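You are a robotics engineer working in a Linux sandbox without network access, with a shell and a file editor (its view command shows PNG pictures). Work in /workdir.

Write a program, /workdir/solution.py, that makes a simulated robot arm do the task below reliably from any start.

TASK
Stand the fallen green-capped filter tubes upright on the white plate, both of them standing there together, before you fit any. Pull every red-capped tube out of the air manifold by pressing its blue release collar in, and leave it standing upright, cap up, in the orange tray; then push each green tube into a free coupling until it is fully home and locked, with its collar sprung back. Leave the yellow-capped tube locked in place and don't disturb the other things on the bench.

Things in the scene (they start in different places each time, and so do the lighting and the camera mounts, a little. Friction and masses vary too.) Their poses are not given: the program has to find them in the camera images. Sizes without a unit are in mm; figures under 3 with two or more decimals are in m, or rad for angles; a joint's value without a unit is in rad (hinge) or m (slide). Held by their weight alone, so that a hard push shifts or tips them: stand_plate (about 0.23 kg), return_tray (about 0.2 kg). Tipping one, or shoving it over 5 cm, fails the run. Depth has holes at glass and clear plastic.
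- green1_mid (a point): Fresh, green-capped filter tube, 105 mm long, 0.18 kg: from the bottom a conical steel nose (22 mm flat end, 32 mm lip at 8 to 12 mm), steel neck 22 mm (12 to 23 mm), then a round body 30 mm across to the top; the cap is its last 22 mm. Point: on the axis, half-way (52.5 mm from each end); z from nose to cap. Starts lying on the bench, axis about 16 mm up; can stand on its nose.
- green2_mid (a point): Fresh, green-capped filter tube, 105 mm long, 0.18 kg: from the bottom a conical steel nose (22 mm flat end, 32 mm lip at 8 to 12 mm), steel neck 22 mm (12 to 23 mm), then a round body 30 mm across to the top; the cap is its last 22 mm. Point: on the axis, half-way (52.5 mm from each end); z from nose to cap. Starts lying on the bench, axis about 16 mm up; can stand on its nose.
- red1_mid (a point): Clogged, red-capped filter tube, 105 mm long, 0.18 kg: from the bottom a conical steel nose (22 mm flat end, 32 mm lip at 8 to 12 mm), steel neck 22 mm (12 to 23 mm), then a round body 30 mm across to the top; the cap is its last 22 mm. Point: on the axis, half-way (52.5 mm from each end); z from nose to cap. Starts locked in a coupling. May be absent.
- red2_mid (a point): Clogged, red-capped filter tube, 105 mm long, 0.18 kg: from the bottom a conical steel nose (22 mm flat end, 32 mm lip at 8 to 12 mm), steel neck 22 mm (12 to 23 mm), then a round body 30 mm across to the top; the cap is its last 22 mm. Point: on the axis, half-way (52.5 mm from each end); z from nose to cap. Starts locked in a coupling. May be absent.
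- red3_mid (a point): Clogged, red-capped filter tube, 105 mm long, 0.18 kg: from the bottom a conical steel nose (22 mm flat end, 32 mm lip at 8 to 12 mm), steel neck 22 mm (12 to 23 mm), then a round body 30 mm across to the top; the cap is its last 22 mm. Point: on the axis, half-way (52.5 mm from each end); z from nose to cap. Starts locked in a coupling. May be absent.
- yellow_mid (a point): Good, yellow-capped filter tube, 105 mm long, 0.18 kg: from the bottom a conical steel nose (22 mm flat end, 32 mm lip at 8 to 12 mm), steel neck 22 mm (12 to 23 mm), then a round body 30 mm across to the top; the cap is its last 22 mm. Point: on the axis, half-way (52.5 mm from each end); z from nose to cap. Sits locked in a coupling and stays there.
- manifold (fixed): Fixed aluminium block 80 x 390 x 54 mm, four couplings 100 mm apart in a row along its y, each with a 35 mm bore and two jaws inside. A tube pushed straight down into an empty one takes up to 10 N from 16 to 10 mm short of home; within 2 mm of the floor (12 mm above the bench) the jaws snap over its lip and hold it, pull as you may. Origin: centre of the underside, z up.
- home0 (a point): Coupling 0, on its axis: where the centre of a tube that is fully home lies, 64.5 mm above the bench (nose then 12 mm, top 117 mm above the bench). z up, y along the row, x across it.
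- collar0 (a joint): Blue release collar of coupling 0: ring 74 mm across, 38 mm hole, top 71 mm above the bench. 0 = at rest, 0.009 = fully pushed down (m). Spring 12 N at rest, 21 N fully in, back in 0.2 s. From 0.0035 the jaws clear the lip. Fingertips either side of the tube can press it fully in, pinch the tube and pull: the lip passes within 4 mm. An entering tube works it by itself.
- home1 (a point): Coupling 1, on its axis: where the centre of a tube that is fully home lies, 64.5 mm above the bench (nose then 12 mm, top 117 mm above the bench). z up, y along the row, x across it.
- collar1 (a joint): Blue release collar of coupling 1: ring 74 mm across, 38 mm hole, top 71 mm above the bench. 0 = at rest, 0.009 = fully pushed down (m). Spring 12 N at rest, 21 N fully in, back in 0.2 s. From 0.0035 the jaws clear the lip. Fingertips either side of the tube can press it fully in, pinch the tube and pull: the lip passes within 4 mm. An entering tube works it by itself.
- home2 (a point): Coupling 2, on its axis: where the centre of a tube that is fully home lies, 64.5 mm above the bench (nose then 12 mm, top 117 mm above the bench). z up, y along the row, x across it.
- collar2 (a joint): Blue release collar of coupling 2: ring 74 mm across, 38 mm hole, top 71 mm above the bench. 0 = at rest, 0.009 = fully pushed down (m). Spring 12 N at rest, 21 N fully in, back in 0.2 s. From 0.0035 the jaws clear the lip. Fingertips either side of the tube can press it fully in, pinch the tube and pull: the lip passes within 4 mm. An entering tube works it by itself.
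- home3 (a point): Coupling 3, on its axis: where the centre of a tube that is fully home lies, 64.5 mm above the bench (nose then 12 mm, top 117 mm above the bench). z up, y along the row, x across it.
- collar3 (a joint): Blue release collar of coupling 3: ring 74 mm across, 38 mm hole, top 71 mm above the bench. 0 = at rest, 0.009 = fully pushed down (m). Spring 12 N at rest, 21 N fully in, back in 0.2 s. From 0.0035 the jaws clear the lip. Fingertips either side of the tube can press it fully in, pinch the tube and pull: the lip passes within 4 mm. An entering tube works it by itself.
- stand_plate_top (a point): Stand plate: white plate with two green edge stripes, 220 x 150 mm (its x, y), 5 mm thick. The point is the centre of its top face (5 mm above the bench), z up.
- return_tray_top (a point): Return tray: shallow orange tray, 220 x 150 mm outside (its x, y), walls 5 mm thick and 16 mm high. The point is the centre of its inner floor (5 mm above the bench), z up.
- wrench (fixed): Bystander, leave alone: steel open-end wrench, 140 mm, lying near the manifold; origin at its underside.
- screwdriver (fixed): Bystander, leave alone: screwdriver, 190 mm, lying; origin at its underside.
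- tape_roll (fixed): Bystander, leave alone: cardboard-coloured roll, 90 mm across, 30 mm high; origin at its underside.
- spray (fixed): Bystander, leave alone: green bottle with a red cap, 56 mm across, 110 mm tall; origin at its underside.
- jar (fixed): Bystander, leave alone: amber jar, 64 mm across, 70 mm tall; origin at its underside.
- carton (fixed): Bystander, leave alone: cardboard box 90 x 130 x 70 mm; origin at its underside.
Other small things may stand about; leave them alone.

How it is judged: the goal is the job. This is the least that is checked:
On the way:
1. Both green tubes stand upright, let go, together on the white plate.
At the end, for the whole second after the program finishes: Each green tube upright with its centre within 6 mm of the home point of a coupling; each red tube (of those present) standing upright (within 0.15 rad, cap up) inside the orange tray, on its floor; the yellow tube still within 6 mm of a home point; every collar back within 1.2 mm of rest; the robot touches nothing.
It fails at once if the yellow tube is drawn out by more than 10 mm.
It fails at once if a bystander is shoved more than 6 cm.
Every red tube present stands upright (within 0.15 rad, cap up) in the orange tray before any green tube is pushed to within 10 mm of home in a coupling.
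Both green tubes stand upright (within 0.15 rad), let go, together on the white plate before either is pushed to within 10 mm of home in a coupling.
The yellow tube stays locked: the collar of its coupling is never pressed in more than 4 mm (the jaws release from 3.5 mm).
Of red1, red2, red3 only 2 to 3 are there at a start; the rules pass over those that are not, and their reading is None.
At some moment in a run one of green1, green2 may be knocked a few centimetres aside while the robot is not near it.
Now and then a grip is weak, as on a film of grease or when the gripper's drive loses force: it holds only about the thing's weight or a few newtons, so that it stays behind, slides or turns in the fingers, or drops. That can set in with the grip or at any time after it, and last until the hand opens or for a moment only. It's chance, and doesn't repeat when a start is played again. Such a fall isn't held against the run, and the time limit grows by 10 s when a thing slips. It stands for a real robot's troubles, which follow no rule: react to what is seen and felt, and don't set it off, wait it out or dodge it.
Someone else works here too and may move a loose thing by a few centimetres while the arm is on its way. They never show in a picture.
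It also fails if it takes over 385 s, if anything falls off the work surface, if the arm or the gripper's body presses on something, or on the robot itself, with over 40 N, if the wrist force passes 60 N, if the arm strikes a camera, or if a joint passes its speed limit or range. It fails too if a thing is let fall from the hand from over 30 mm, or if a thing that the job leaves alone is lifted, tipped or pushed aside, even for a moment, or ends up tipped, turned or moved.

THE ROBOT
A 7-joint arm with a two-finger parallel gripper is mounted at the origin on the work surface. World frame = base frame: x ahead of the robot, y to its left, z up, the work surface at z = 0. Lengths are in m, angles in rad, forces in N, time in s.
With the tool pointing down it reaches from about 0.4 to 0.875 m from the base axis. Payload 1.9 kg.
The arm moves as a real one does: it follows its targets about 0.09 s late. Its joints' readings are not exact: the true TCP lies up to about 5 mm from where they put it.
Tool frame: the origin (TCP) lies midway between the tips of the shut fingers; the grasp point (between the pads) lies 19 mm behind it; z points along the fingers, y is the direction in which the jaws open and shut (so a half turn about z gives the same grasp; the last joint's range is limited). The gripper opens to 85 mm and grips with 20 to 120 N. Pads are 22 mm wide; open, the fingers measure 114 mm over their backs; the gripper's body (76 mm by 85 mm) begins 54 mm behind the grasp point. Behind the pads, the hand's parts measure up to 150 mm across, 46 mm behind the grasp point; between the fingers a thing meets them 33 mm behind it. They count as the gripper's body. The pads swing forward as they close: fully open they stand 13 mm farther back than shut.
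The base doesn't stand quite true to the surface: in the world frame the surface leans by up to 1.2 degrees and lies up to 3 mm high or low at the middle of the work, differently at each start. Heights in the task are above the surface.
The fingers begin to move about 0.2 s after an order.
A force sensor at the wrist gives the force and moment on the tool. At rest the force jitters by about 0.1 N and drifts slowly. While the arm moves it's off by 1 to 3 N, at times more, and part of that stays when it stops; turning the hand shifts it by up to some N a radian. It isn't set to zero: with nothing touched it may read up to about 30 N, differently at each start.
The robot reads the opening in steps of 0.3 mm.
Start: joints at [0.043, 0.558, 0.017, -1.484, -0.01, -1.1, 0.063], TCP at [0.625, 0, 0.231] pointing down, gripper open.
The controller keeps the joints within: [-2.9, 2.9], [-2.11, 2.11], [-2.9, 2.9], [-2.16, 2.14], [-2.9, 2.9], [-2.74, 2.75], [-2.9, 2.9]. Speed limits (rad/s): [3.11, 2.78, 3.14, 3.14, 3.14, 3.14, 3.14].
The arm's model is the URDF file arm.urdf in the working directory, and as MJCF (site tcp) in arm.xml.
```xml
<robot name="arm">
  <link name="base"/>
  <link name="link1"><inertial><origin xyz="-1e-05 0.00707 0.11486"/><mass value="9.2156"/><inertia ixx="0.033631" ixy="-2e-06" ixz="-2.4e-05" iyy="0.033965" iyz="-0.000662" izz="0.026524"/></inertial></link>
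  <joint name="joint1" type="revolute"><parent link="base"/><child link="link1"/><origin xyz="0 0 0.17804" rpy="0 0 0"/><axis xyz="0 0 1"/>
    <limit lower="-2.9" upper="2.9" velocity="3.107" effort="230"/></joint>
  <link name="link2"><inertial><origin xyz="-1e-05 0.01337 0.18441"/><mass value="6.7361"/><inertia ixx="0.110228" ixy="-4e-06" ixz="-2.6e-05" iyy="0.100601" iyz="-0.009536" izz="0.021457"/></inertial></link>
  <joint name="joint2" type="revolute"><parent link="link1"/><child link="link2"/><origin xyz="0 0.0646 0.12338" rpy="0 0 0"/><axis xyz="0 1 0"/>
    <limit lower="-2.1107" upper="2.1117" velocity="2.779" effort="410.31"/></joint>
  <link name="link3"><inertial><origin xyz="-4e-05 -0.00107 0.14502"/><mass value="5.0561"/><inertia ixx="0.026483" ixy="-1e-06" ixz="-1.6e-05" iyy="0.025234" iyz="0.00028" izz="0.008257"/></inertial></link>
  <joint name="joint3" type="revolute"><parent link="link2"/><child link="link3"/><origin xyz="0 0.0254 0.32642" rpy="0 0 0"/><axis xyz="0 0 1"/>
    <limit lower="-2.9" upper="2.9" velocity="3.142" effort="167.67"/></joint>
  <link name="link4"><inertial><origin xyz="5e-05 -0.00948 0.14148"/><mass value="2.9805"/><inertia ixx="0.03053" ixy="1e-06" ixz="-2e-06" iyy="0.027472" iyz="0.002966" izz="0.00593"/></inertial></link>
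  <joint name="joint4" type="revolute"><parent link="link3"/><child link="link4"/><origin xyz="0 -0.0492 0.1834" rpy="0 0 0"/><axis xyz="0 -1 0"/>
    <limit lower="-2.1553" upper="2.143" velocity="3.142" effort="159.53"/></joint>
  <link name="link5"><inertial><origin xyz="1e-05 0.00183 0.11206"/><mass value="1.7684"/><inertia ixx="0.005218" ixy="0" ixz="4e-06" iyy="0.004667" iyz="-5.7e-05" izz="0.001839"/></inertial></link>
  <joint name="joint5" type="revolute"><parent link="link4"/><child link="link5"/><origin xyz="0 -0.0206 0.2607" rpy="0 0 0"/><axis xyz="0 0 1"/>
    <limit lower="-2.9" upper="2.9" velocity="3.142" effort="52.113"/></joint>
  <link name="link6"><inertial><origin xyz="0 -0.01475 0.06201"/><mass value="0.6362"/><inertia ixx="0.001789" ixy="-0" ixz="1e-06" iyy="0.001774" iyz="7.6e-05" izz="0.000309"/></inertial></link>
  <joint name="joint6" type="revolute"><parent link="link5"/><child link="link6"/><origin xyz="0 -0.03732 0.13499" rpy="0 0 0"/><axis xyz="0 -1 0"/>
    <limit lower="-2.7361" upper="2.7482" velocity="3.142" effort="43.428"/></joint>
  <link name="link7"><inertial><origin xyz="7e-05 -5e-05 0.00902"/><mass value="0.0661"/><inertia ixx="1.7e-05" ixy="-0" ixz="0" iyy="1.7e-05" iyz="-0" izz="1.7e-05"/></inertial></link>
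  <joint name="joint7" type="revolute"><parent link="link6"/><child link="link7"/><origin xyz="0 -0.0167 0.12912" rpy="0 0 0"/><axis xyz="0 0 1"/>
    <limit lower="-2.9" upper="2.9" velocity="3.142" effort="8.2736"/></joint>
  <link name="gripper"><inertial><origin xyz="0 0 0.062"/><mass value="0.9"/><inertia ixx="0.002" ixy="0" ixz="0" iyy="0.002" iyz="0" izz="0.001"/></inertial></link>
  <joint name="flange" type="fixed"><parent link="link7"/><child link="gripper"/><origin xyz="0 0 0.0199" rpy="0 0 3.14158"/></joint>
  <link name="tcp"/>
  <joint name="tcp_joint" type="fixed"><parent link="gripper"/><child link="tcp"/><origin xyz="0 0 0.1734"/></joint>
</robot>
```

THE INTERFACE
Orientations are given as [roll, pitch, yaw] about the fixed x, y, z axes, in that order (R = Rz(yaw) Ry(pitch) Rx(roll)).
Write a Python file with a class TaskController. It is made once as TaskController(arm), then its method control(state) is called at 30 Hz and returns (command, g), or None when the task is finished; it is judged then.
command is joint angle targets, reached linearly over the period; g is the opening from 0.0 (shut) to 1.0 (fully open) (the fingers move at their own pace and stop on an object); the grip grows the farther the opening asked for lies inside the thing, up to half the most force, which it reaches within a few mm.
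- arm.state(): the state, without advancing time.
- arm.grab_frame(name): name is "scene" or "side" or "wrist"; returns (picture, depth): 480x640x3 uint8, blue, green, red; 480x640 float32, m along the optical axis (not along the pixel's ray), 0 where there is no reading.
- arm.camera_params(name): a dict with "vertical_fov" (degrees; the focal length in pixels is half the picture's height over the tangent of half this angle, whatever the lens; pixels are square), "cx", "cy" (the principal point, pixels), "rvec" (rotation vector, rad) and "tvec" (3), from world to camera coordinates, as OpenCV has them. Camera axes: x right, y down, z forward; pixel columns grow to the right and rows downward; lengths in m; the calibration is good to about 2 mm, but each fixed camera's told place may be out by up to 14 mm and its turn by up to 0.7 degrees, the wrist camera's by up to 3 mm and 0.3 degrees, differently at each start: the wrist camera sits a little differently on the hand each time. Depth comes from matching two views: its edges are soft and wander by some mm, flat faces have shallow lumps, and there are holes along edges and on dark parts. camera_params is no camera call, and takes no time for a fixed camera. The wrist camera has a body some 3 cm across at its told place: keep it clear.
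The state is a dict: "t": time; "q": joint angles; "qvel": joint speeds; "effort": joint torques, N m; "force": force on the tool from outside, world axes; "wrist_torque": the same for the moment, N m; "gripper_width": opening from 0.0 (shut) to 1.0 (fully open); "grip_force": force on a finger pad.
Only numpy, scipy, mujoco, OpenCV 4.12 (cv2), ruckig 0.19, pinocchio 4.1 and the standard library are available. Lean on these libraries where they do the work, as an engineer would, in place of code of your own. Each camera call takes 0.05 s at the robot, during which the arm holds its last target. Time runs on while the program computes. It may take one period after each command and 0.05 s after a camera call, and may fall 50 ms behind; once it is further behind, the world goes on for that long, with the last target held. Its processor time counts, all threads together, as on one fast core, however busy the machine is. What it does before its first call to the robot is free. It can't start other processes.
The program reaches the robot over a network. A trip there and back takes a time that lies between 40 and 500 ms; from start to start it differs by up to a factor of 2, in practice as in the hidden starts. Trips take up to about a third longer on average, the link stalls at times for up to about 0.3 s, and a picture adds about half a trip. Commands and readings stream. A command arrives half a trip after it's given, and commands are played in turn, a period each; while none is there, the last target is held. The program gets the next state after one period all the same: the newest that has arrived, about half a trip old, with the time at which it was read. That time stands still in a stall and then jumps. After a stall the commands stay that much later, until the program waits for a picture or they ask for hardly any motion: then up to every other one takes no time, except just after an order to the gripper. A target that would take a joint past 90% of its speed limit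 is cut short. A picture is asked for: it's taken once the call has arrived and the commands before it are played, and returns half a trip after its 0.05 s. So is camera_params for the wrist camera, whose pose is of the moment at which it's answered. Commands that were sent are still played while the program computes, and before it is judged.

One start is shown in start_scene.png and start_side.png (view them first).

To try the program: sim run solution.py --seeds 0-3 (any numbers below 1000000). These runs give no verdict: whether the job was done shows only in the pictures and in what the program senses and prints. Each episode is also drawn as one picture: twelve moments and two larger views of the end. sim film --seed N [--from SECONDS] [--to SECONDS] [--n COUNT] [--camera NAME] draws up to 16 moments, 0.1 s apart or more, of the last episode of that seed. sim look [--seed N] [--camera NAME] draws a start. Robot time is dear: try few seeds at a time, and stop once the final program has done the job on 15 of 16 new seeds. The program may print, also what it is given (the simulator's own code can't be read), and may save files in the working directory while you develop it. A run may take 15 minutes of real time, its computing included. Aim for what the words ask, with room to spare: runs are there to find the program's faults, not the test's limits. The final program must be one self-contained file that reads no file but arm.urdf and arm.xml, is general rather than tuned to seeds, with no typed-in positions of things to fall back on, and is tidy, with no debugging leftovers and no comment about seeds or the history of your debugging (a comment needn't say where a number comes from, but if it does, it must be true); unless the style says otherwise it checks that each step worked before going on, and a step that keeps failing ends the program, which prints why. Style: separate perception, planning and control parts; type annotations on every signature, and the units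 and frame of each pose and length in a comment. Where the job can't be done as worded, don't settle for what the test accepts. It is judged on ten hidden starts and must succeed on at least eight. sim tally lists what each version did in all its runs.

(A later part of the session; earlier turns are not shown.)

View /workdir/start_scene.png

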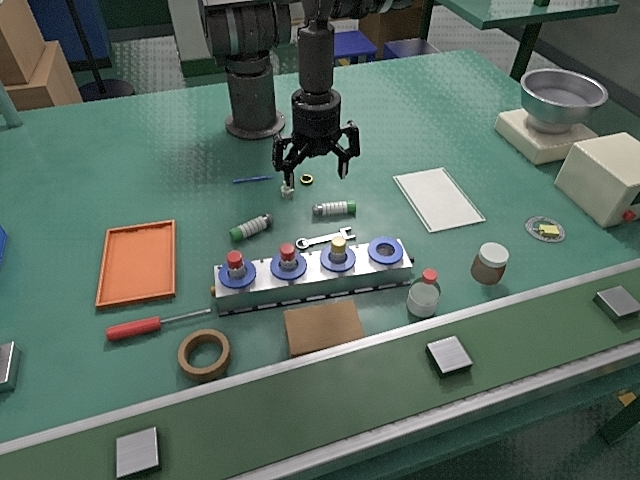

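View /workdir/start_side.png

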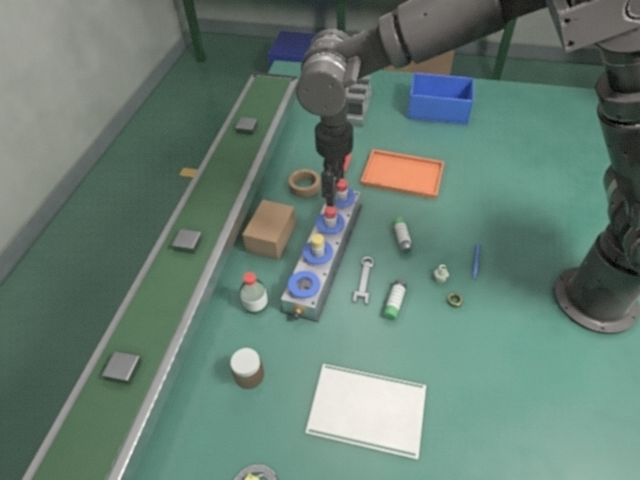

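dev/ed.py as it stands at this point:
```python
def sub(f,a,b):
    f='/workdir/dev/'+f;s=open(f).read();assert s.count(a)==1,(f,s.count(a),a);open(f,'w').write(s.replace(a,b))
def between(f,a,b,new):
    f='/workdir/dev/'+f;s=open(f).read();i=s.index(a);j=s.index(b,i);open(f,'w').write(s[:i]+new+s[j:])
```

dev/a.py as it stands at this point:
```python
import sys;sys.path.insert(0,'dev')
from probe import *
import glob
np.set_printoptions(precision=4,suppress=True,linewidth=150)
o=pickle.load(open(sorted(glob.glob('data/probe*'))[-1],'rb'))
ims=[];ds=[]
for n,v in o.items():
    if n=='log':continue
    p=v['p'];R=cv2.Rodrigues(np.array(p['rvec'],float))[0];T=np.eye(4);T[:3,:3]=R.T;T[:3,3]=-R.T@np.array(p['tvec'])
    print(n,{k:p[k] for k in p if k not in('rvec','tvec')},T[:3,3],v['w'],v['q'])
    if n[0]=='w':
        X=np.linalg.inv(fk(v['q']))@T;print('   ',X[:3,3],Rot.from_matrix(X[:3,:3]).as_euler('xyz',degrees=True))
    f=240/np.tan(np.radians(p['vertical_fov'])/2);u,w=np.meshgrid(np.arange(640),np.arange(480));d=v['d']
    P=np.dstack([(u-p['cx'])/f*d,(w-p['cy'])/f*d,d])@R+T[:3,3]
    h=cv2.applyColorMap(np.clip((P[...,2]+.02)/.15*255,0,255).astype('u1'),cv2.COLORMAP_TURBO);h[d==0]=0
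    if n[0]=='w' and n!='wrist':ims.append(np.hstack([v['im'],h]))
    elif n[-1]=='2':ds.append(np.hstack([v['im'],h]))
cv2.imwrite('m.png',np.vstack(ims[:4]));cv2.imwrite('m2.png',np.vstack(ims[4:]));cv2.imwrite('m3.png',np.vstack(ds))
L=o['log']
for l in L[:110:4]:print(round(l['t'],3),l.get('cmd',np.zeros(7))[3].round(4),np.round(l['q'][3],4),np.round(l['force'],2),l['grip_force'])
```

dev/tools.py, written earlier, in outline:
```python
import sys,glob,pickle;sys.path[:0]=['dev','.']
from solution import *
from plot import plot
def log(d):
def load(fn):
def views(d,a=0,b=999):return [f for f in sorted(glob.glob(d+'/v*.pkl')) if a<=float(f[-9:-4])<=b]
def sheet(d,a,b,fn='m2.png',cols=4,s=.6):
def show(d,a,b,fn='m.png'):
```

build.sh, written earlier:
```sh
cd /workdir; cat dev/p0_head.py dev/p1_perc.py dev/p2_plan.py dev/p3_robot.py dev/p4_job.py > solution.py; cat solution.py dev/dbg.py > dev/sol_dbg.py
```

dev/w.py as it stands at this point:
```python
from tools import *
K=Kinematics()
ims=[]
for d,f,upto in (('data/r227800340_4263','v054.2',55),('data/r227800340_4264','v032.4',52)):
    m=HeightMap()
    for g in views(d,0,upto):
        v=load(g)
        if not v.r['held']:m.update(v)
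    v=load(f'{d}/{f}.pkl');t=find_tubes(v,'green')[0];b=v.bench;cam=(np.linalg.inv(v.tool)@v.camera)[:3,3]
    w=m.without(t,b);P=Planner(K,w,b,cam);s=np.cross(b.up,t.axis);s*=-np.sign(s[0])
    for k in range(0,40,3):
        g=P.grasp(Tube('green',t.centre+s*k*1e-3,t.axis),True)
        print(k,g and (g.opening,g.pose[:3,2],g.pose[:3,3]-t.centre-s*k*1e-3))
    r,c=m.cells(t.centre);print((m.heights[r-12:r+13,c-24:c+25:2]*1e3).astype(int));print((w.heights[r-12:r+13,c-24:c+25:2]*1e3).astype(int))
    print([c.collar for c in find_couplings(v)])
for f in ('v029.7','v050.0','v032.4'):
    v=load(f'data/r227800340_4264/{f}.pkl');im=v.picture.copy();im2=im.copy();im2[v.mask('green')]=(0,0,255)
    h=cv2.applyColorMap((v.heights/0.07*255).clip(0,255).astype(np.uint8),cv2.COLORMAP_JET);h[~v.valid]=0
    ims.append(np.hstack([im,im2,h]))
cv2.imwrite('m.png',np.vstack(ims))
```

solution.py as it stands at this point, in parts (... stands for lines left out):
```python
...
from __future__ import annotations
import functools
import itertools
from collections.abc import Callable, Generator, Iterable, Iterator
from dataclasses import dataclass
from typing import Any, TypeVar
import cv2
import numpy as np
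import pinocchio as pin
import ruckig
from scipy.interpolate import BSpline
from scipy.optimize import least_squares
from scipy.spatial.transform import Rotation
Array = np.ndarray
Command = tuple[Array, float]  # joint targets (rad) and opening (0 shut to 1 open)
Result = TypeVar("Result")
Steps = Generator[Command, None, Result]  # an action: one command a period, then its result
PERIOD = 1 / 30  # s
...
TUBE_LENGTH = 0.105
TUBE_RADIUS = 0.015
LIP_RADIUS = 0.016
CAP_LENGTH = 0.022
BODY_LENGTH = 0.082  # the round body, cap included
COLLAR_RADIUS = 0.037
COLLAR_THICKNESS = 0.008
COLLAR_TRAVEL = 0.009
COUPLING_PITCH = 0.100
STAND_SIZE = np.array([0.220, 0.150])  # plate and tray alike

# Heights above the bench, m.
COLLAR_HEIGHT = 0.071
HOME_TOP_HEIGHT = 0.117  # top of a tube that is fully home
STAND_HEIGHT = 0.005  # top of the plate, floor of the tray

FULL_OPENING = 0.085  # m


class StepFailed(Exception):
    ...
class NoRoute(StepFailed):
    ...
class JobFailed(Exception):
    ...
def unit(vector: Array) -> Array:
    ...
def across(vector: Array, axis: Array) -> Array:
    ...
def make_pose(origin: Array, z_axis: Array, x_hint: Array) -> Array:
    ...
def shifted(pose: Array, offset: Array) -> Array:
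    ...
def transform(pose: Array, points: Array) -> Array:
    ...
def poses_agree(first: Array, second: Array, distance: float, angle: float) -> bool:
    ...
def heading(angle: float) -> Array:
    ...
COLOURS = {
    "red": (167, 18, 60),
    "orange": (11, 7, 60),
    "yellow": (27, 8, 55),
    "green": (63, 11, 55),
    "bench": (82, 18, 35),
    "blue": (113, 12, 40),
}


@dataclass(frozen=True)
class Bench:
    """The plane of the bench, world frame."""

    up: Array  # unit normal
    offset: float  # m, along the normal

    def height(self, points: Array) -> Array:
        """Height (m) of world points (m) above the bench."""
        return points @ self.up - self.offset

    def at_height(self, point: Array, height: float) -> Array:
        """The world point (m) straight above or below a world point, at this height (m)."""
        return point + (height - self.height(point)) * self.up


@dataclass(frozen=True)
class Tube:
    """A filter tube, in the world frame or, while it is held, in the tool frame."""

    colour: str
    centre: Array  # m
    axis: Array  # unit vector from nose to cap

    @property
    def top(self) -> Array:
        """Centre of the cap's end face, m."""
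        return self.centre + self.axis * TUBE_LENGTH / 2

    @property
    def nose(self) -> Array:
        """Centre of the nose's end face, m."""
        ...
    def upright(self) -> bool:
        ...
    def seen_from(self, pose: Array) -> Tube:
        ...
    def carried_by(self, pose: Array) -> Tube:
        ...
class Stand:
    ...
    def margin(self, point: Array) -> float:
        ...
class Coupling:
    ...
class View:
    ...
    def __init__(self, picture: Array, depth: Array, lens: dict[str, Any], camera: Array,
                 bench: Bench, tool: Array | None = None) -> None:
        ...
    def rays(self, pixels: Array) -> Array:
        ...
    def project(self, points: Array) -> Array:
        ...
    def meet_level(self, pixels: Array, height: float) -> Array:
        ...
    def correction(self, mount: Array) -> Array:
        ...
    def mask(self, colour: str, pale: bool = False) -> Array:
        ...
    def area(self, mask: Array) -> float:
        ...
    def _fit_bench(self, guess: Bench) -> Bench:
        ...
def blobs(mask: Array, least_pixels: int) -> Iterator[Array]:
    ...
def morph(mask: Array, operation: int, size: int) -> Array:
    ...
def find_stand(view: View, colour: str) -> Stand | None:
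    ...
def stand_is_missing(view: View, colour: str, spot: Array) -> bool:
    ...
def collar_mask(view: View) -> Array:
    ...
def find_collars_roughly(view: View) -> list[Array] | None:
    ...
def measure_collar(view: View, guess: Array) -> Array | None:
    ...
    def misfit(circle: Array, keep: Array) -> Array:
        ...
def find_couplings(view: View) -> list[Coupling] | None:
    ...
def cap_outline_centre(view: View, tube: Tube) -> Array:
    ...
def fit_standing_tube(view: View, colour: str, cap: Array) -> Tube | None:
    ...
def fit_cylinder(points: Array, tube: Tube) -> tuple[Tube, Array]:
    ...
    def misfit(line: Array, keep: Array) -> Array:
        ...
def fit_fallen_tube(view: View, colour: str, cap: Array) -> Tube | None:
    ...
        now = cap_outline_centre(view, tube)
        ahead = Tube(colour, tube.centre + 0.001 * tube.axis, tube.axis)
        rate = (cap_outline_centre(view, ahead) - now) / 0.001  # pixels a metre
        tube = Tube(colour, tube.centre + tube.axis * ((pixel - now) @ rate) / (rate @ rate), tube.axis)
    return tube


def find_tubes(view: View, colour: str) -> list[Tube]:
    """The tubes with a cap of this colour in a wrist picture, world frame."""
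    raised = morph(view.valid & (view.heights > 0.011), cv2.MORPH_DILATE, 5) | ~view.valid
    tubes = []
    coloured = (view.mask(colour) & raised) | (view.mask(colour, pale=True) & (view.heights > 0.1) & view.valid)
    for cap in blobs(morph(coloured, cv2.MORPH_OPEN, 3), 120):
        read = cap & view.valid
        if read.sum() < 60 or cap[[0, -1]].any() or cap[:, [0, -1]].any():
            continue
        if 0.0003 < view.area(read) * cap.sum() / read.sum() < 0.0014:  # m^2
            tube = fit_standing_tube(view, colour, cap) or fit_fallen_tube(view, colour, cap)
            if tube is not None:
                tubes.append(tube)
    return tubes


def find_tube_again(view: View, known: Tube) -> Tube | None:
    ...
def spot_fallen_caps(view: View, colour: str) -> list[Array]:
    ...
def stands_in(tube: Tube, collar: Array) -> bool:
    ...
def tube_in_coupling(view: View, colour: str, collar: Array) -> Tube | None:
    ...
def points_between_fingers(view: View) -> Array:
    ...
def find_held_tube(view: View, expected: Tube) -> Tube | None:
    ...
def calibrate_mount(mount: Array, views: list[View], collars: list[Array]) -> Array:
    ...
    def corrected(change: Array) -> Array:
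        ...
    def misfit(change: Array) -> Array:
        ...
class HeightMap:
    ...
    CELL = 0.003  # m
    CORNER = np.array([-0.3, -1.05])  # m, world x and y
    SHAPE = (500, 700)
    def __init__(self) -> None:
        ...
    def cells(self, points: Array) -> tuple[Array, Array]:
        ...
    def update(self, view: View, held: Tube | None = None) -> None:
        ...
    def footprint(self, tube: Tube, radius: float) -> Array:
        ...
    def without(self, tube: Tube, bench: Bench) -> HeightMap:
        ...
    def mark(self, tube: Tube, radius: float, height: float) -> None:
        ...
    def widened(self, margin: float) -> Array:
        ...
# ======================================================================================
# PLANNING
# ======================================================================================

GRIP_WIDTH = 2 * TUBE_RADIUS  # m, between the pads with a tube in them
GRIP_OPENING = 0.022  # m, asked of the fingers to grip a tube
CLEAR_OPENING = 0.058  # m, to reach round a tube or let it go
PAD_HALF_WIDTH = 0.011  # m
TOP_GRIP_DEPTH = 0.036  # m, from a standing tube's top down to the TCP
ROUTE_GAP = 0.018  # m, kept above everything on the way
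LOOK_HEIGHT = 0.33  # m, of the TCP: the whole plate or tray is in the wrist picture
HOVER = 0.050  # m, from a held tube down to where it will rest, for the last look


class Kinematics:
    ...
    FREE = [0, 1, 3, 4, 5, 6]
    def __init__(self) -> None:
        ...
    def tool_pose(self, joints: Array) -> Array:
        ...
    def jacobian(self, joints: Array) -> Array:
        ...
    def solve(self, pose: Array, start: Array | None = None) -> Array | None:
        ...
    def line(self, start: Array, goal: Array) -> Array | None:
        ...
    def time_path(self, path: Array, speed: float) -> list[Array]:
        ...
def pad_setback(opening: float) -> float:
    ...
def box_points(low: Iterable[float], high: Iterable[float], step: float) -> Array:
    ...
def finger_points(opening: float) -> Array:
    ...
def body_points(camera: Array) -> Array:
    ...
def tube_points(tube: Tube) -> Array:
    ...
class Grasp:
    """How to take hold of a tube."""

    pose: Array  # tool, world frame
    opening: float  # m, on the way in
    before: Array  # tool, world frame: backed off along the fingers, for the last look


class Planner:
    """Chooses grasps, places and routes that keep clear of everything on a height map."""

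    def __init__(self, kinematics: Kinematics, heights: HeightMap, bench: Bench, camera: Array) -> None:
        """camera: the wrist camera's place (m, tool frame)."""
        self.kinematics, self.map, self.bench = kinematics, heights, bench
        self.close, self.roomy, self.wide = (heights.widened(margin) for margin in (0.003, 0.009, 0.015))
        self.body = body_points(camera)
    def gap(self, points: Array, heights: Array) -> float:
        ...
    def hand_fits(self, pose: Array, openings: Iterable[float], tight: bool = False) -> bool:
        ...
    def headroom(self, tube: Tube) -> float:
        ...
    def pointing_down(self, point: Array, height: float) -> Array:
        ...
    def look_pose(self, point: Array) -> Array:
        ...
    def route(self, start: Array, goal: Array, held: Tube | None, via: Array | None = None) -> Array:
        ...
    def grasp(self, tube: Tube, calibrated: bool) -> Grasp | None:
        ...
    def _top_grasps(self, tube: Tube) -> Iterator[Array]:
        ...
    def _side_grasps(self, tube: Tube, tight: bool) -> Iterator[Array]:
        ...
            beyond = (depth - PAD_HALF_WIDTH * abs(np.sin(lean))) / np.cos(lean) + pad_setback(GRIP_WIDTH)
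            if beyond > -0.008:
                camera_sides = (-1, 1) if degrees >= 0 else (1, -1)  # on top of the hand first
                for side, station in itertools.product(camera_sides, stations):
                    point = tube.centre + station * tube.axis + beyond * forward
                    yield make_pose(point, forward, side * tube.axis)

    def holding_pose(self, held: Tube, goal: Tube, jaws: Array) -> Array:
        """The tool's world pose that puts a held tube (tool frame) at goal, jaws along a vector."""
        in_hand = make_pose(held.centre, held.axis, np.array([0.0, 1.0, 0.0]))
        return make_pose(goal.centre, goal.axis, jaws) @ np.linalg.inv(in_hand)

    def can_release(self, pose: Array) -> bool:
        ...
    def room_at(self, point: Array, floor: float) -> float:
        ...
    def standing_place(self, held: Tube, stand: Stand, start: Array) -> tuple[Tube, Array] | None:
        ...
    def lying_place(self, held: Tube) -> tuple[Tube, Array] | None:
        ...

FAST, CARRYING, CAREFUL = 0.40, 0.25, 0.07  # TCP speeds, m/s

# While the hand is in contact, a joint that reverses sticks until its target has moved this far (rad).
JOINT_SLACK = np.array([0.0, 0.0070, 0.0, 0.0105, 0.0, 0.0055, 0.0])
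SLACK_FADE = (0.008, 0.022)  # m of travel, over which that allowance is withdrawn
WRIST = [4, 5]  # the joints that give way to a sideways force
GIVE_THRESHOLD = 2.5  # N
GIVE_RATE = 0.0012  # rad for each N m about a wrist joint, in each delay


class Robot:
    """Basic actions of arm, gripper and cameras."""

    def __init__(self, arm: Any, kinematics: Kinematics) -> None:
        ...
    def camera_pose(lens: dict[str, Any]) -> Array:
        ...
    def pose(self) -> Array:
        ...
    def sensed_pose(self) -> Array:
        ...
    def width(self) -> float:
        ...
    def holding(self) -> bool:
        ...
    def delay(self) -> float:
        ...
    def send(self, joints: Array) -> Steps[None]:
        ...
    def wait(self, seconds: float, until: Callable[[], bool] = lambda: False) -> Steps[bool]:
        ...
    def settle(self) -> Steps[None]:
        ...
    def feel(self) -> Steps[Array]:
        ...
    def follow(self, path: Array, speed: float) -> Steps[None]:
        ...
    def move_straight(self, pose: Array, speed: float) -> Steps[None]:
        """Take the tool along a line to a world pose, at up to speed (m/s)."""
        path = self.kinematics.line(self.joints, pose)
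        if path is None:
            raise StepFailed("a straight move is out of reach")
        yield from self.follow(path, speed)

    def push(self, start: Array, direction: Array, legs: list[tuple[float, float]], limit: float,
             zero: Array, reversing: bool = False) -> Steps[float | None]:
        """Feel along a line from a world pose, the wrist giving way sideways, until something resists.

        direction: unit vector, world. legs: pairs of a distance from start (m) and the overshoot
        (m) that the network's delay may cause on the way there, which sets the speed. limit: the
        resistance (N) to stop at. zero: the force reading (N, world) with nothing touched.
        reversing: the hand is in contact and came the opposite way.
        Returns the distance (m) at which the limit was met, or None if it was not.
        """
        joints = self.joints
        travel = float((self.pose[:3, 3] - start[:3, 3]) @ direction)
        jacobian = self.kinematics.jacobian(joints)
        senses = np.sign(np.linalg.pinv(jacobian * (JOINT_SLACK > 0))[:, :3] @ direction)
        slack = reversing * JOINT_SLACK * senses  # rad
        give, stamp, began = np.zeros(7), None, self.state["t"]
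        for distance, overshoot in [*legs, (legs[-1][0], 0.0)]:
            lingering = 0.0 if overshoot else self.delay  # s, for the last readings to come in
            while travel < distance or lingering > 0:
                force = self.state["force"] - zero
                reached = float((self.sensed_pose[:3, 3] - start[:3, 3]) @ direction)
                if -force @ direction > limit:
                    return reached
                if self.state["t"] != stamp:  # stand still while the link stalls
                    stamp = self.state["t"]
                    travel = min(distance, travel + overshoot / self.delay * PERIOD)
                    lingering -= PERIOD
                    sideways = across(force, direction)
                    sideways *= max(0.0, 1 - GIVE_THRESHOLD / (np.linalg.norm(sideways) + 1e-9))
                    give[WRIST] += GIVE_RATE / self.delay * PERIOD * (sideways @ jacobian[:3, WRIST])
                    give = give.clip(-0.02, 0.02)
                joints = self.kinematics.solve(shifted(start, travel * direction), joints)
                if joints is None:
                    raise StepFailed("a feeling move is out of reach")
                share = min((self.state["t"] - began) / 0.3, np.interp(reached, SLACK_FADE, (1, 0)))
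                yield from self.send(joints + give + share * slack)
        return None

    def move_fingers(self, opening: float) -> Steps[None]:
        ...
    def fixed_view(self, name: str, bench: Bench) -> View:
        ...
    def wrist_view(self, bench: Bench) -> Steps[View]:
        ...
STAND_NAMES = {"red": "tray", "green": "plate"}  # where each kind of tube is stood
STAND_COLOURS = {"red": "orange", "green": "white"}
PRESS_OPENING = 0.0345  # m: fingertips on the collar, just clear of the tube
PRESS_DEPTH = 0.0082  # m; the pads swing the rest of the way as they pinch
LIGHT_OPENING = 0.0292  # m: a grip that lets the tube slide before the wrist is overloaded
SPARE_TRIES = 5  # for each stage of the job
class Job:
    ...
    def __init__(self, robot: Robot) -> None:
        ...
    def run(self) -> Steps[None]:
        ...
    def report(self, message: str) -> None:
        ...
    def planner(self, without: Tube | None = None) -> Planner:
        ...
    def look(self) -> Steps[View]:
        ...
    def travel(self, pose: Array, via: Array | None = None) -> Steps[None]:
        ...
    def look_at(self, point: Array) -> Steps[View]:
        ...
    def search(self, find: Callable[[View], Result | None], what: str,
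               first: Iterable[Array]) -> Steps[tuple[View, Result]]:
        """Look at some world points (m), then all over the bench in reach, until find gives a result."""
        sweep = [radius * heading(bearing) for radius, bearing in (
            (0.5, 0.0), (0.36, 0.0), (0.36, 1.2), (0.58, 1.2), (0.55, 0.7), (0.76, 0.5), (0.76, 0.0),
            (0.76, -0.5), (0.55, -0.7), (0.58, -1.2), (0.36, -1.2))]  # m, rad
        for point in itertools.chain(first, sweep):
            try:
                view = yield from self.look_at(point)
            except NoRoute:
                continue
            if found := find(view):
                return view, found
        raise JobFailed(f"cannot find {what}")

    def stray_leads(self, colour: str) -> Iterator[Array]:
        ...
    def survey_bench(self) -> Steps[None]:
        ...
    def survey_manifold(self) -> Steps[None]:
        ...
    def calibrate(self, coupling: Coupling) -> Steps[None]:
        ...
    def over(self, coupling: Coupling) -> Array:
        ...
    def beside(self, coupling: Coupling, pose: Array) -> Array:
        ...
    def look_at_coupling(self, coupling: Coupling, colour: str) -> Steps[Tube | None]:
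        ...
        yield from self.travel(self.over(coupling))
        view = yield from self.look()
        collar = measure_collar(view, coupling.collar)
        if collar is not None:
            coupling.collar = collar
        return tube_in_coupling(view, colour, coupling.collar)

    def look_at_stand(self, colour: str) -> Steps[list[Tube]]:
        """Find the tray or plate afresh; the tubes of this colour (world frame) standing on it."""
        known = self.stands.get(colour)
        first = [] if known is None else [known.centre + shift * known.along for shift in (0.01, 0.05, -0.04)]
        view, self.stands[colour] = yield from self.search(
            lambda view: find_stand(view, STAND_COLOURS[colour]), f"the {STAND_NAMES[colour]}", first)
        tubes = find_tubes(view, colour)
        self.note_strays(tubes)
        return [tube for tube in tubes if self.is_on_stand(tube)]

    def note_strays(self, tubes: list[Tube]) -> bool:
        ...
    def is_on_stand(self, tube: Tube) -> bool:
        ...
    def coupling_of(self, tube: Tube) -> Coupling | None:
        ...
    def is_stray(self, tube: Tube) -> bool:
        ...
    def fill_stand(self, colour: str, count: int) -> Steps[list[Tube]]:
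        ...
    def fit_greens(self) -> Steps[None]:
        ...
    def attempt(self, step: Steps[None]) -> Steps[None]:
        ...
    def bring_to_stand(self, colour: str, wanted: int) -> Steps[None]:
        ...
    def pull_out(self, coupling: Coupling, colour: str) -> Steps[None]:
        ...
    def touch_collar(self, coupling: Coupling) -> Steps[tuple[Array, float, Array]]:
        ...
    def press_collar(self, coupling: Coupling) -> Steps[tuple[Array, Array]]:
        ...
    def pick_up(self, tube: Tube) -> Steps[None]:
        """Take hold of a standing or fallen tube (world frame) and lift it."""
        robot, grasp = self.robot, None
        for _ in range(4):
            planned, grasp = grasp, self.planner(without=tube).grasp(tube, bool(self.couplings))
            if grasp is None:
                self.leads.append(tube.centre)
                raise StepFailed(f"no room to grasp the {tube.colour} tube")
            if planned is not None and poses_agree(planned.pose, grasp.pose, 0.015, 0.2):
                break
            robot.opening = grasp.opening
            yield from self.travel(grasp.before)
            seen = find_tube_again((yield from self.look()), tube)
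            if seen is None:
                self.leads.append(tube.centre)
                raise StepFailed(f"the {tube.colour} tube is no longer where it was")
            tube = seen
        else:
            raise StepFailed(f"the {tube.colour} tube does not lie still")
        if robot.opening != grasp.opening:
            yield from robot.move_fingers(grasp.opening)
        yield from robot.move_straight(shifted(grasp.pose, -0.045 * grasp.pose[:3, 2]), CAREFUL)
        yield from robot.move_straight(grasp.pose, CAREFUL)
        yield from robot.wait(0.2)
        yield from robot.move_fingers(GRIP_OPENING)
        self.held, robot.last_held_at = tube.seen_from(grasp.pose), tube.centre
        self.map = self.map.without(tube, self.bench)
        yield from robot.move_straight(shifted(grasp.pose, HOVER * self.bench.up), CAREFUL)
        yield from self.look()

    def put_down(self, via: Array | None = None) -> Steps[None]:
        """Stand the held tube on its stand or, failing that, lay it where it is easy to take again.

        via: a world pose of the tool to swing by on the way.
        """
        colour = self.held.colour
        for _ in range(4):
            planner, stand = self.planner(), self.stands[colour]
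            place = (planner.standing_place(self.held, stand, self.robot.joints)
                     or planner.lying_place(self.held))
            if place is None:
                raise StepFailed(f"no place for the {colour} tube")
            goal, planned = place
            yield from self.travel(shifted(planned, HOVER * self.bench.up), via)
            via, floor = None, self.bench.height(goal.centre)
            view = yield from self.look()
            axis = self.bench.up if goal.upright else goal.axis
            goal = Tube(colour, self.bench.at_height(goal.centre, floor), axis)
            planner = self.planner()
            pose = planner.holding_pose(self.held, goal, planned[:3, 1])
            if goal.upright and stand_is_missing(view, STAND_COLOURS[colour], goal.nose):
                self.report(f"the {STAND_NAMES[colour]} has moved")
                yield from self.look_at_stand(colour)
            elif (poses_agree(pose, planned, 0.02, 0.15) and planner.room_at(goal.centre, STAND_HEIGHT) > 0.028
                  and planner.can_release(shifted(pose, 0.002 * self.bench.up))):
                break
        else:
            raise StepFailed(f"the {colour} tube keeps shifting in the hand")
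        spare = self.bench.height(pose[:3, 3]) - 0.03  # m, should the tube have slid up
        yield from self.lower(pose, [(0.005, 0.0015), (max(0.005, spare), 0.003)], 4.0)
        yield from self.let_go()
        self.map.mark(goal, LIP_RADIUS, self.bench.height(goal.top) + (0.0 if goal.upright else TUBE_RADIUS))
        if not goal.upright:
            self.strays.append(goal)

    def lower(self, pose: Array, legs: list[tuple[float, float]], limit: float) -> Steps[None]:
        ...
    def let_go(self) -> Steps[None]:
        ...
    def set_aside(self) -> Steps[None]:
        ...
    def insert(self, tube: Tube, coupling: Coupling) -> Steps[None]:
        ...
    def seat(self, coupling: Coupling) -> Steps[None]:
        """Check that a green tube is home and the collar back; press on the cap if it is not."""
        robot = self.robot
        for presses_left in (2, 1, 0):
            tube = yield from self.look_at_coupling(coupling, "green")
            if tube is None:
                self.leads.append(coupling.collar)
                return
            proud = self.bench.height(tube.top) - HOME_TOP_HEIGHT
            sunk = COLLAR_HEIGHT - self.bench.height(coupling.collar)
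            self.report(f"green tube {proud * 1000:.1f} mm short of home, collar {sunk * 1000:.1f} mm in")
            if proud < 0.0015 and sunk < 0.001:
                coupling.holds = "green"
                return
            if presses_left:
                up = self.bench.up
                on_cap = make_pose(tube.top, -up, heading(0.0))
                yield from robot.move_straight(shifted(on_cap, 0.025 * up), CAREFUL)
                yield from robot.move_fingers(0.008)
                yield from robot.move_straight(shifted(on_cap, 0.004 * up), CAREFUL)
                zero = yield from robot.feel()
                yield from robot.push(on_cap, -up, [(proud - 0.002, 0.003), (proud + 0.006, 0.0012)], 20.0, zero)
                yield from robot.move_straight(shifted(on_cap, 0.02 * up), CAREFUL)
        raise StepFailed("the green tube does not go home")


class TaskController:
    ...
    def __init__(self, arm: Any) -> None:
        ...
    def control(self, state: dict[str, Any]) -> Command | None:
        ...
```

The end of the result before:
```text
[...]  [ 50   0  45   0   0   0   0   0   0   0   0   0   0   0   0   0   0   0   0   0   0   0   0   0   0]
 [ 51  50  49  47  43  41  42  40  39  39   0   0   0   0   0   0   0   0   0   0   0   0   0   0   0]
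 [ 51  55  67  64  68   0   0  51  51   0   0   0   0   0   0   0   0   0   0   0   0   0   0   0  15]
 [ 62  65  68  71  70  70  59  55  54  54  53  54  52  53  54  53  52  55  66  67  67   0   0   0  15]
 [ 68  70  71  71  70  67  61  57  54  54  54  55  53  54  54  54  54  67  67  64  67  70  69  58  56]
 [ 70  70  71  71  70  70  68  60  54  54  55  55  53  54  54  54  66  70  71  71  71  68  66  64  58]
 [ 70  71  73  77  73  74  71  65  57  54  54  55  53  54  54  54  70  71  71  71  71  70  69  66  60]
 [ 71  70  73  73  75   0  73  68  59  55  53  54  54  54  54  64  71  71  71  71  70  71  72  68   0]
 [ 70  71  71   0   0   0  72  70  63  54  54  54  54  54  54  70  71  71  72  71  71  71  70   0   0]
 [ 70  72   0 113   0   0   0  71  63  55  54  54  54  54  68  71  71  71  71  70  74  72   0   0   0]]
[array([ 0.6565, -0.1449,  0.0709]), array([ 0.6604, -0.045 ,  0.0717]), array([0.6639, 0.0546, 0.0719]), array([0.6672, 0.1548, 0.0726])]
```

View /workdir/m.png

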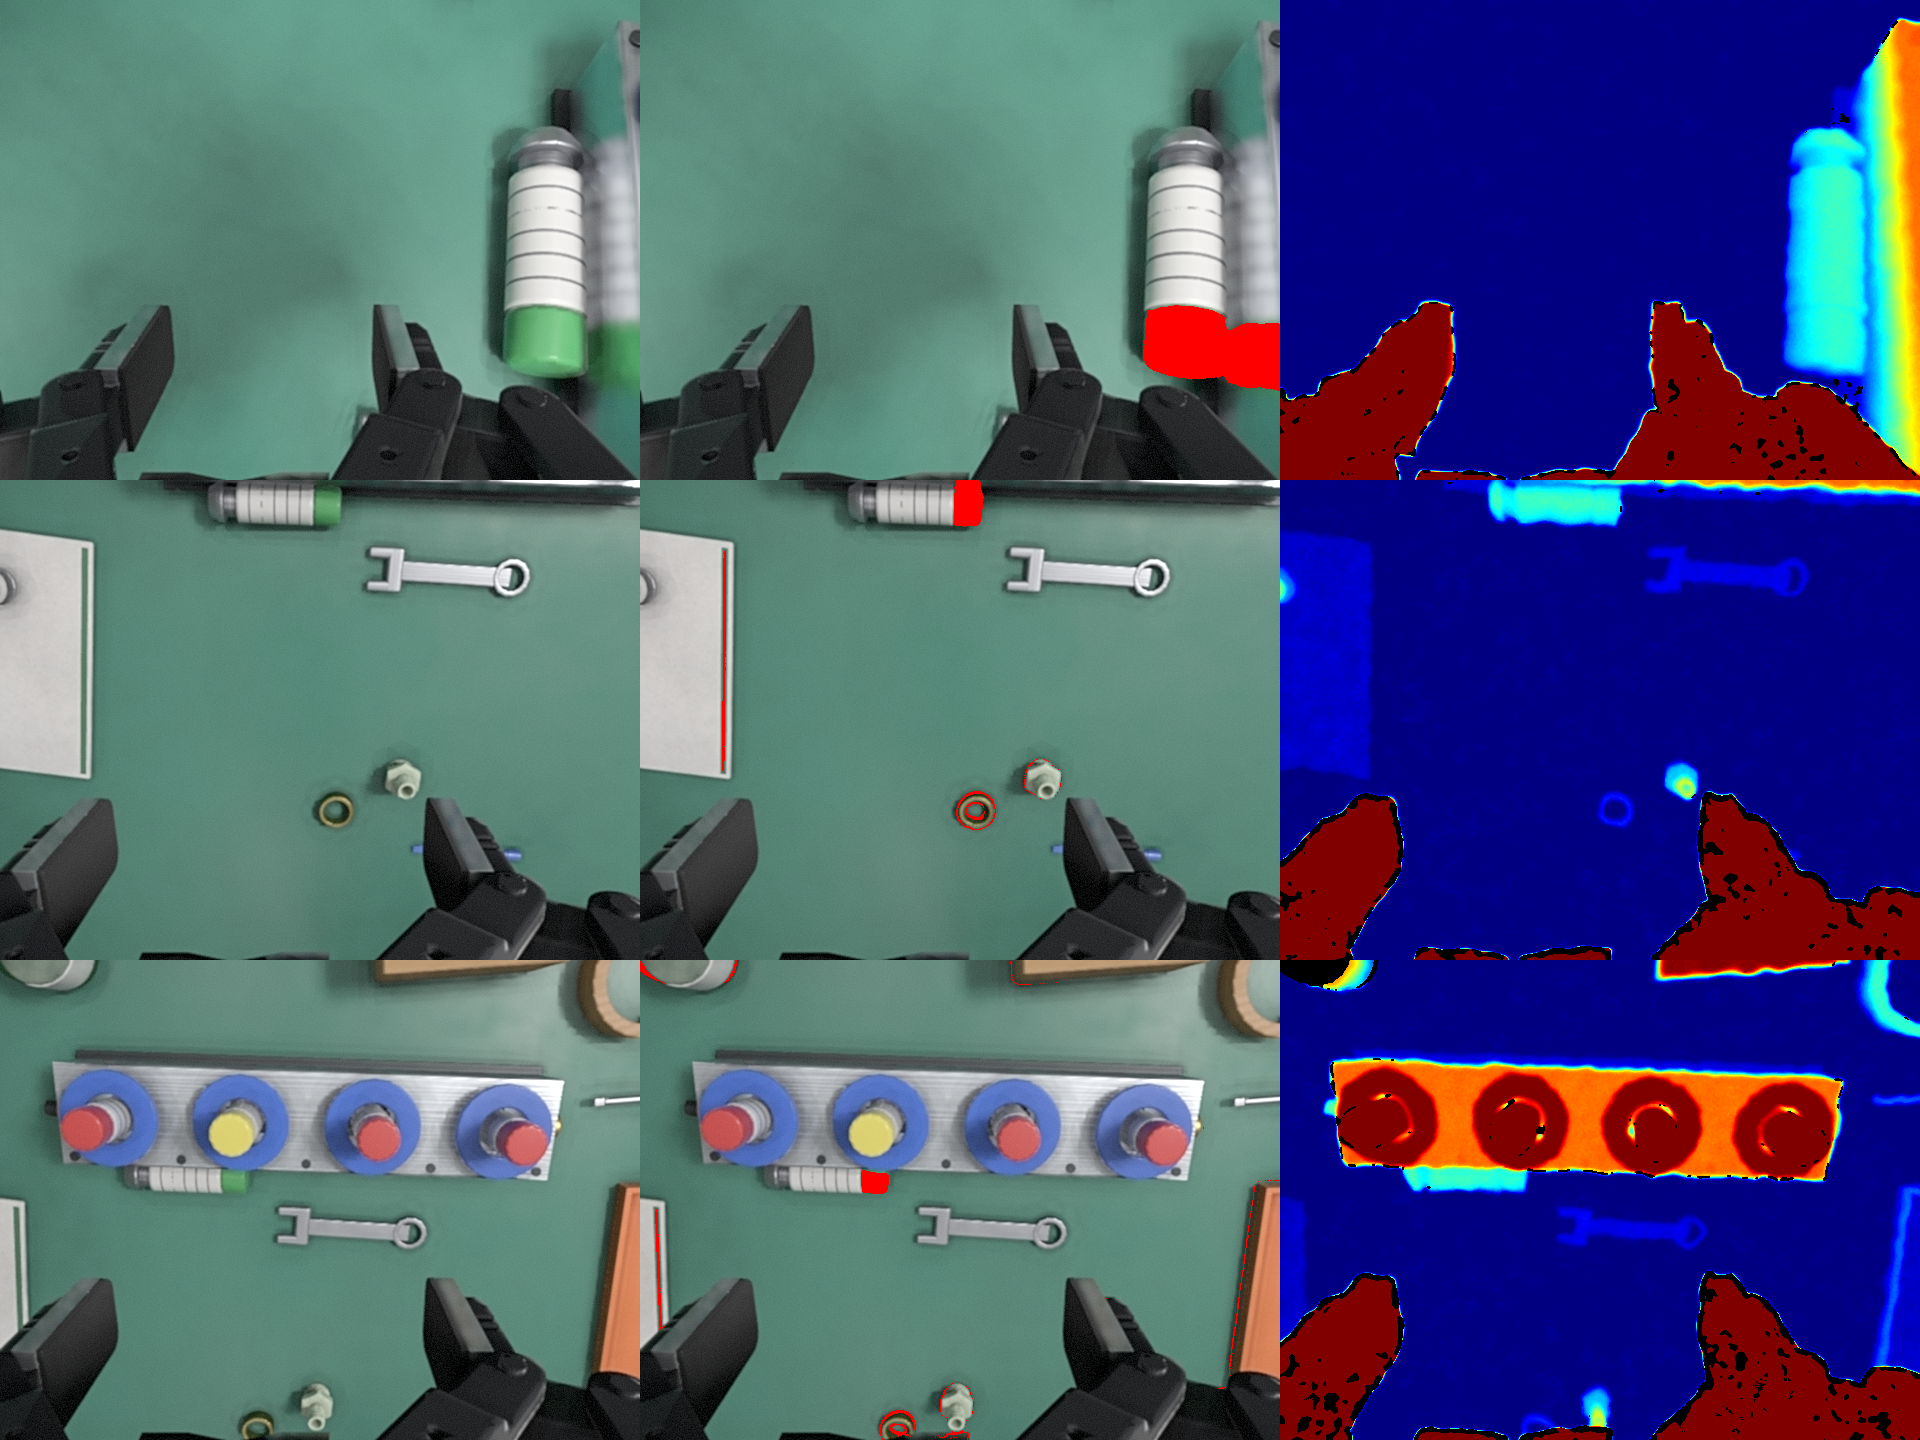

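```bash
cd /workdir && cp solution.py dev/solution_v1.py && cat dev/cov.py && cat > dev/e20.py <<'E'
from ed import *
sub('p0_head.py','COLLAR_HEIGHT = 0.071\n','BLOCK_HEIGHT = 0.054  # the manifold\nCOLLAR_HEIGHT = 0.071\n')
sub('p1_perc.py','''def find_tubes(view: View, colour: str) -> list[Tube]:
    """The tubes with a cap of this colour in a wrist picture, world frame."""
    raised = morph(view.valid & (view.heights > 0.011), cv2.MORPH_DILATE, 5) | ~view.valid
    tubes = []
''','''def mirror_images(view: View, colour: str) -> Array:
    """The pixels of a colour that lie on the manifold's walls, which mirror a tube beside them."""
    coloured, roof = view.mask(colour), HeightMap()
    on_top = view.smooth & ~coloured & (view.heights > BLOCK_HEIGHT - 0.005) & (view.heights < COLLAR_HEIGHT + 0.004)
    roof.heights[roof.cells(view.points[on_top])] = BLOCK_HEIGHT + 0.003
    mirrored = coloured & view.valid
    mirrored[mirrored] = view.heights[mirrored] < roof.widened(0.003)[roof.cells(view.points[mirrored])]
    return mirrored


def find_tubes(view: View, colour: str) -> list[Tube]:
    """The tubes with a cap of this colour in a wrist picture, world frame."""
    raised = morph(view.valid & (view.heights > 0.011), cv2.MORPH_DILATE, 5) | ~view.valid
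    raised &= ~mirror_images(view, colour)
    tubes = []
''')
sub('p2_plan.py','''class Planner:
''','''@dataclass(frozen=True)
class Stroke:
    """How to roll a lying tube a little way under the fingertips."""

    pose: Array  # tool, world frame: fingertips on top of the tube
    shift: Array  # m, world: the level move of the fingertips from there
    before: Array  # tool, world frame: above, with the tube in view


class Planner:
''')
sub('p2_plan.py','PAD_HALF_WIDTH = 0.011','POKE_OPENING = 0.008  # m, to press on a tube with the fingertips\nPAD_HALF_WIDTH = 0.011')
sub('p2_plan.py','''    def holding_pose(''','''    def stroke(self, tube: Tube) -> Stroke | None:
        """A stroke towards the nearest place where a hemmed-in tube (world frame, off the map) can be grasped."""
        up = self.bench.up
        if abs(tube.axis @ up) > 0.1:
            return None
        ways = [sign * unit(np.cross(up, tube.axis)) for sign in (1, -1)]
        for distance in (0.012, 0.018, 0.024, 0.036, 0.048):  # m
            rolled = [(way, Tube(tube.colour, tube.centre + distance * way, tube.axis)) for way in ways]
            rolled = [(way, there) for way, there in rolled if self.gap(tube_points(there), self.close) > 0.0005]
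            ways = [way for way, _ in rolled]
            for way, there in rolled:
                if self.grasp(there, calibrated=True) is not None:
                    return next(self._strokes(tube, way, distance + 0.004), None)
        return None

    def _strokes(self, tube: Tube, way: Array, distance: float) -> Iterator[Stroke]:
        """Free strokes that roll a tube (world frame) up to a distance (m) along a level unit vector.

        The fingertips move twice as far as the tube, which therefore soon runs off their edge.
        """
        up, side = self.bench.up, np.sign(way @ tube.centre)
        for ahead, station, x_axis in itertools.product(
                (-0.004, 0.0, 0.003, 0.006), (0.005, -0.012, 0.025), (side * way, -side * way)):  # m, m
            pose = make_pose(tube.centre + TUBE_RADIUS * up + ahead * way + station * tube.axis, -up, x_axis)
            shift = 2 * min(distance, PAD_HALF_WIDTH - ahead + 0.004) * way
            before = shifted(pose, 0.12 * up - 0.04 * x_axis)
            ends = (pose, shifted(pose, shift))
            if (all(self.hand_fits(end, (POKE_OPENING,), tight=True) for end in ends)
                    and all(self.kinematics.solve(step) is not None for step in (*ends, before))):
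                yield Stroke(pose, shift, before)

    def holding_pose(''')
sub('p3_robot.py','GIVE_THRESHOLD = 2.5','LEVEL = [0, 5]  # the joints that move a hand that points down without changing its height\nGIVE_THRESHOLD = 2.5')
sub('p3_robot.py','''    def push(self''','''    def swing(self, shift: Array, speed: float) -> Steps[None]:
        """Move the fingertips by a small, level shift (m, world) at a speed (m/s), keeping their pressure."""
        turns = np.zeros(7)
        turns[LEVEL] = np.linalg.pinv(self.kinematics.jacobian(self.joints)[:3, LEVEL]) @ shift
        yield from self.follow(np.array([self.joints, self.joints + turns]), speed)

    def push(self''')
sub('p4_job.py','(0.5, 0.0), (0.36, 0.0),','(0.58, 0.0), (0.38, 0.0),')
sub('p4_job.py','move_fingers(0.008)','move_fingers(POKE_OPENING)')
between('p4_job.py','''        robot, grasp = self.robot, None
''','''        if robot.opening != grasp.opening:''','''        robot, grasp = self.robot, None
        for _ in range(8):
            planned, grasp = grasp, self.planner(without=tube).grasp(tube, bool(self.couplings))
            if grasp is None:
                tube = yield from self.roll_aside(tube)
            elif planned is not None and poses_agree(planned.pose, grasp.pose, 0.015, 0.2):
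                break
            else:
                tube = yield from self.look_again(tube, grasp.before, grasp.opening)
        else:
            self.leads.append(tube.centre)
            raise StepFailed(f"no steady grasp on the {tube.colour} tube")
''')
sub('p4_job.py','''    def put_down(''','''    def roll_aside(self, tube: Tube) -> Steps[Tube]:
        """Roll a hemmed-in tube (world frame) a little towards the open; returns it as then seen."""
        robot = self.robot
        stroke = self.planner(without=tube).stroke(tube) if self.couplings else None
        if stroke is None:
            self.leads.append(tube.centre)
            raise StepFailed(f"no room to grasp the {tube.colour} tube")
        if not poses_agree(robot.pose, stroke.before, 0.03, 0.3):
            return (yield from self.look_again(tube, stroke.before, CLEAR_OPENING))
        up = self.bench.up
        robot.opening = POKE_OPENING
        yield from robot.move_straight(shifted(stroke.pose, 0.1 * up), CAREFUL)
        yield from robot.move_straight(shifted(stroke.pose, 0.008 * up), 1.5 * CAREFUL)
        zero = yield from robot.feel()
        if (yield from robot.push(stroke.pose, -up, [(-0.003, 0.003), (0.005, 0.001)], 4.0, zero)) is not None:
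            yield from robot.swing(stroke.shift, 0.02)
        yield from robot.move_straight(shifted(robot.pose, 0.1 * up), 1.5 * CAREFUL)
        rolled = yield from self.look_again(tube, shifted(stroke.before, stroke.shift / 2), CLEAR_OPENING)
        self.report(f"rolled the {tube.colour} tube {np.linalg.norm(rolled.centre - tube.centre) * 1000:.0f} mm aside")
        return rolled

    def put_down(''')
sub('p4_job.py','''    def look_at_stand(''','''    def look_again(self, tube: Tube, pose: Array, opening: float) -> Steps[Tube]:
        """Find a known tube (world frame) afresh from a world pose, with the fingers at an opening (m)."""
        self.robot.opening = opening
        yield from self.travel(pose)
        seen = find_tube_again((yield from self.look()), tube)
        if seen is None:
            self.leads.append(tube.centre)
            raise StepFailed(f"the {tube.colour} tube is no longer where it was")
        return seen

    def look_at_stand(''')
E
cd dev && python3 e20.py && cd .. && sh dev/build.sh && awk 'length>120' solution.py && cat > dev/w2.py <<'E'
from tools import *
import time
K=Kinematics()
for d,f,upto in (('data/r227800340_4263','v054.2',55),('data/r227800340_4264','v032.4',52)):
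    m=HeightMap()
    for g in views(d,0,upto):
        v=load(g)
        if not v.r['held']:m.update(v)
    v=load(f'{d}/{f}.pkl');t=find_tubes(v,'green')[0];b=v.bench;cam=(np.linalg.inv(v.tool)@v.camera)[:3,3]
    P=Planner(K,m.without(t,b),b,cam);t0=time.time();s=P.stroke(t);print(time.time()-t0,t,s and (s.pose,s.pose[:3,3]-t.centre,s.shift))
v=load('data/r227800340_4264/v029.7.pkl');t0=time.time();mm=mirror_images(v,'green');print(time.time()-t0,find_tubes(v,'green'))
im=v.picture.copy();im[v.mask('green')]=(0,0,255);im[mm]=(255,0,0);cv2.imwrite('m.png',im)
# regression: detections on all logged views, old against new
import solution_v1 as O
n=ch=0
for f in sorted(glob.glob('data/r22*/v*.pkl'))[::2]:
    v=load(f)
    for c in ('green','red'):
        a,b=O.find_tubes(v,c),find_tubes(v,c);n+=len(a)
        if len(a)!=len(b) or any(np.linalg.norm(x.centre-y.centre)>.0007 for x,y in zip(a,b)):print(f,c,[x.centre for x in a],[x.centre for x in b])
print(n)
E
python3 dev/w2.py
```

```text
from tools import *
import time
d=glob.glob('data/r*_14351')[0];hm=HeightMap();K=Kinematics()
for f in views(d,0,178):
    v=load(f);h=v.r['held'] and Tube(**v.r['held']);hm.update(v,h)
t=find_tubes(v,'red');t=[x for x in t if not x.upright][0];print(t)
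hm=hm.without(t,v.bench);P=Planner(K,hm,v.bench,np.array([.075,.013,-.143]))
t0=time.time();g=P.grasp(t,True);print(time.time()-t0,g and (t.seen_from(g.pose),g.opening,g.pose[2,1]))
cs=find_collars_roughly(load(views(d,88,89)[0]));row=unit(cs[3]-cs[0]);out=np.cross(row,v.bench.up)
for D in(.022,.03,.035,.04,.045,.05,.06):
    s=''
    for a in np.arange(-.05,.36,.025):
        c=v.bench.at_height(cs[0]+a*row-(.04+D)*out,.0155);s+='#' if P.grasp(Tube('red',c,row),True) else '.'
    print(D,s)
for r in(.2,.24,.27,.3,.34,.4,.85,.9):
    print(r,''.join('#' if P.grasp(Tube('red',v.bench.at_height(r*heading(-1.1 if r<.8 else -.9),.0155),heading(a)),True) else '.' for a in np.arange(0,6.28,.3927)))
d=glob.glob('data/r*_14353')[0]
for f in views(d,122,124):
    v=load(f);e=Tube(**v.r['held']);print(e,find_held_tube(v,e))
0.17492365837097168 Tube(colour='green', centre=array([0.6211, 0.1184, 0.0164]), axis=array([ 0.1655, -0.986 , -0.0202])) (array([[ 0.9862,  0.1656, -0.0028,  0.6231],
       [ 0.1656, -0.9862, -0.0031,  0.131 ],
       [-0.0033,  0.0026, -1.    ,  0.0316],
       [ 0.    ,  0.    ,  0.    ,  1.    ]]), array([0.002 , 0.0125, 0.0152]), array([-0.0316, -0.0053,  0.0001]))
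0.42500996589660645 Tube(colour='green', centre=array([0.612 , 0.1121, 0.0161]), axis=array([-0.0089, -0.9994, -0.0337])) None
0.0027823448181152344 []
238
```

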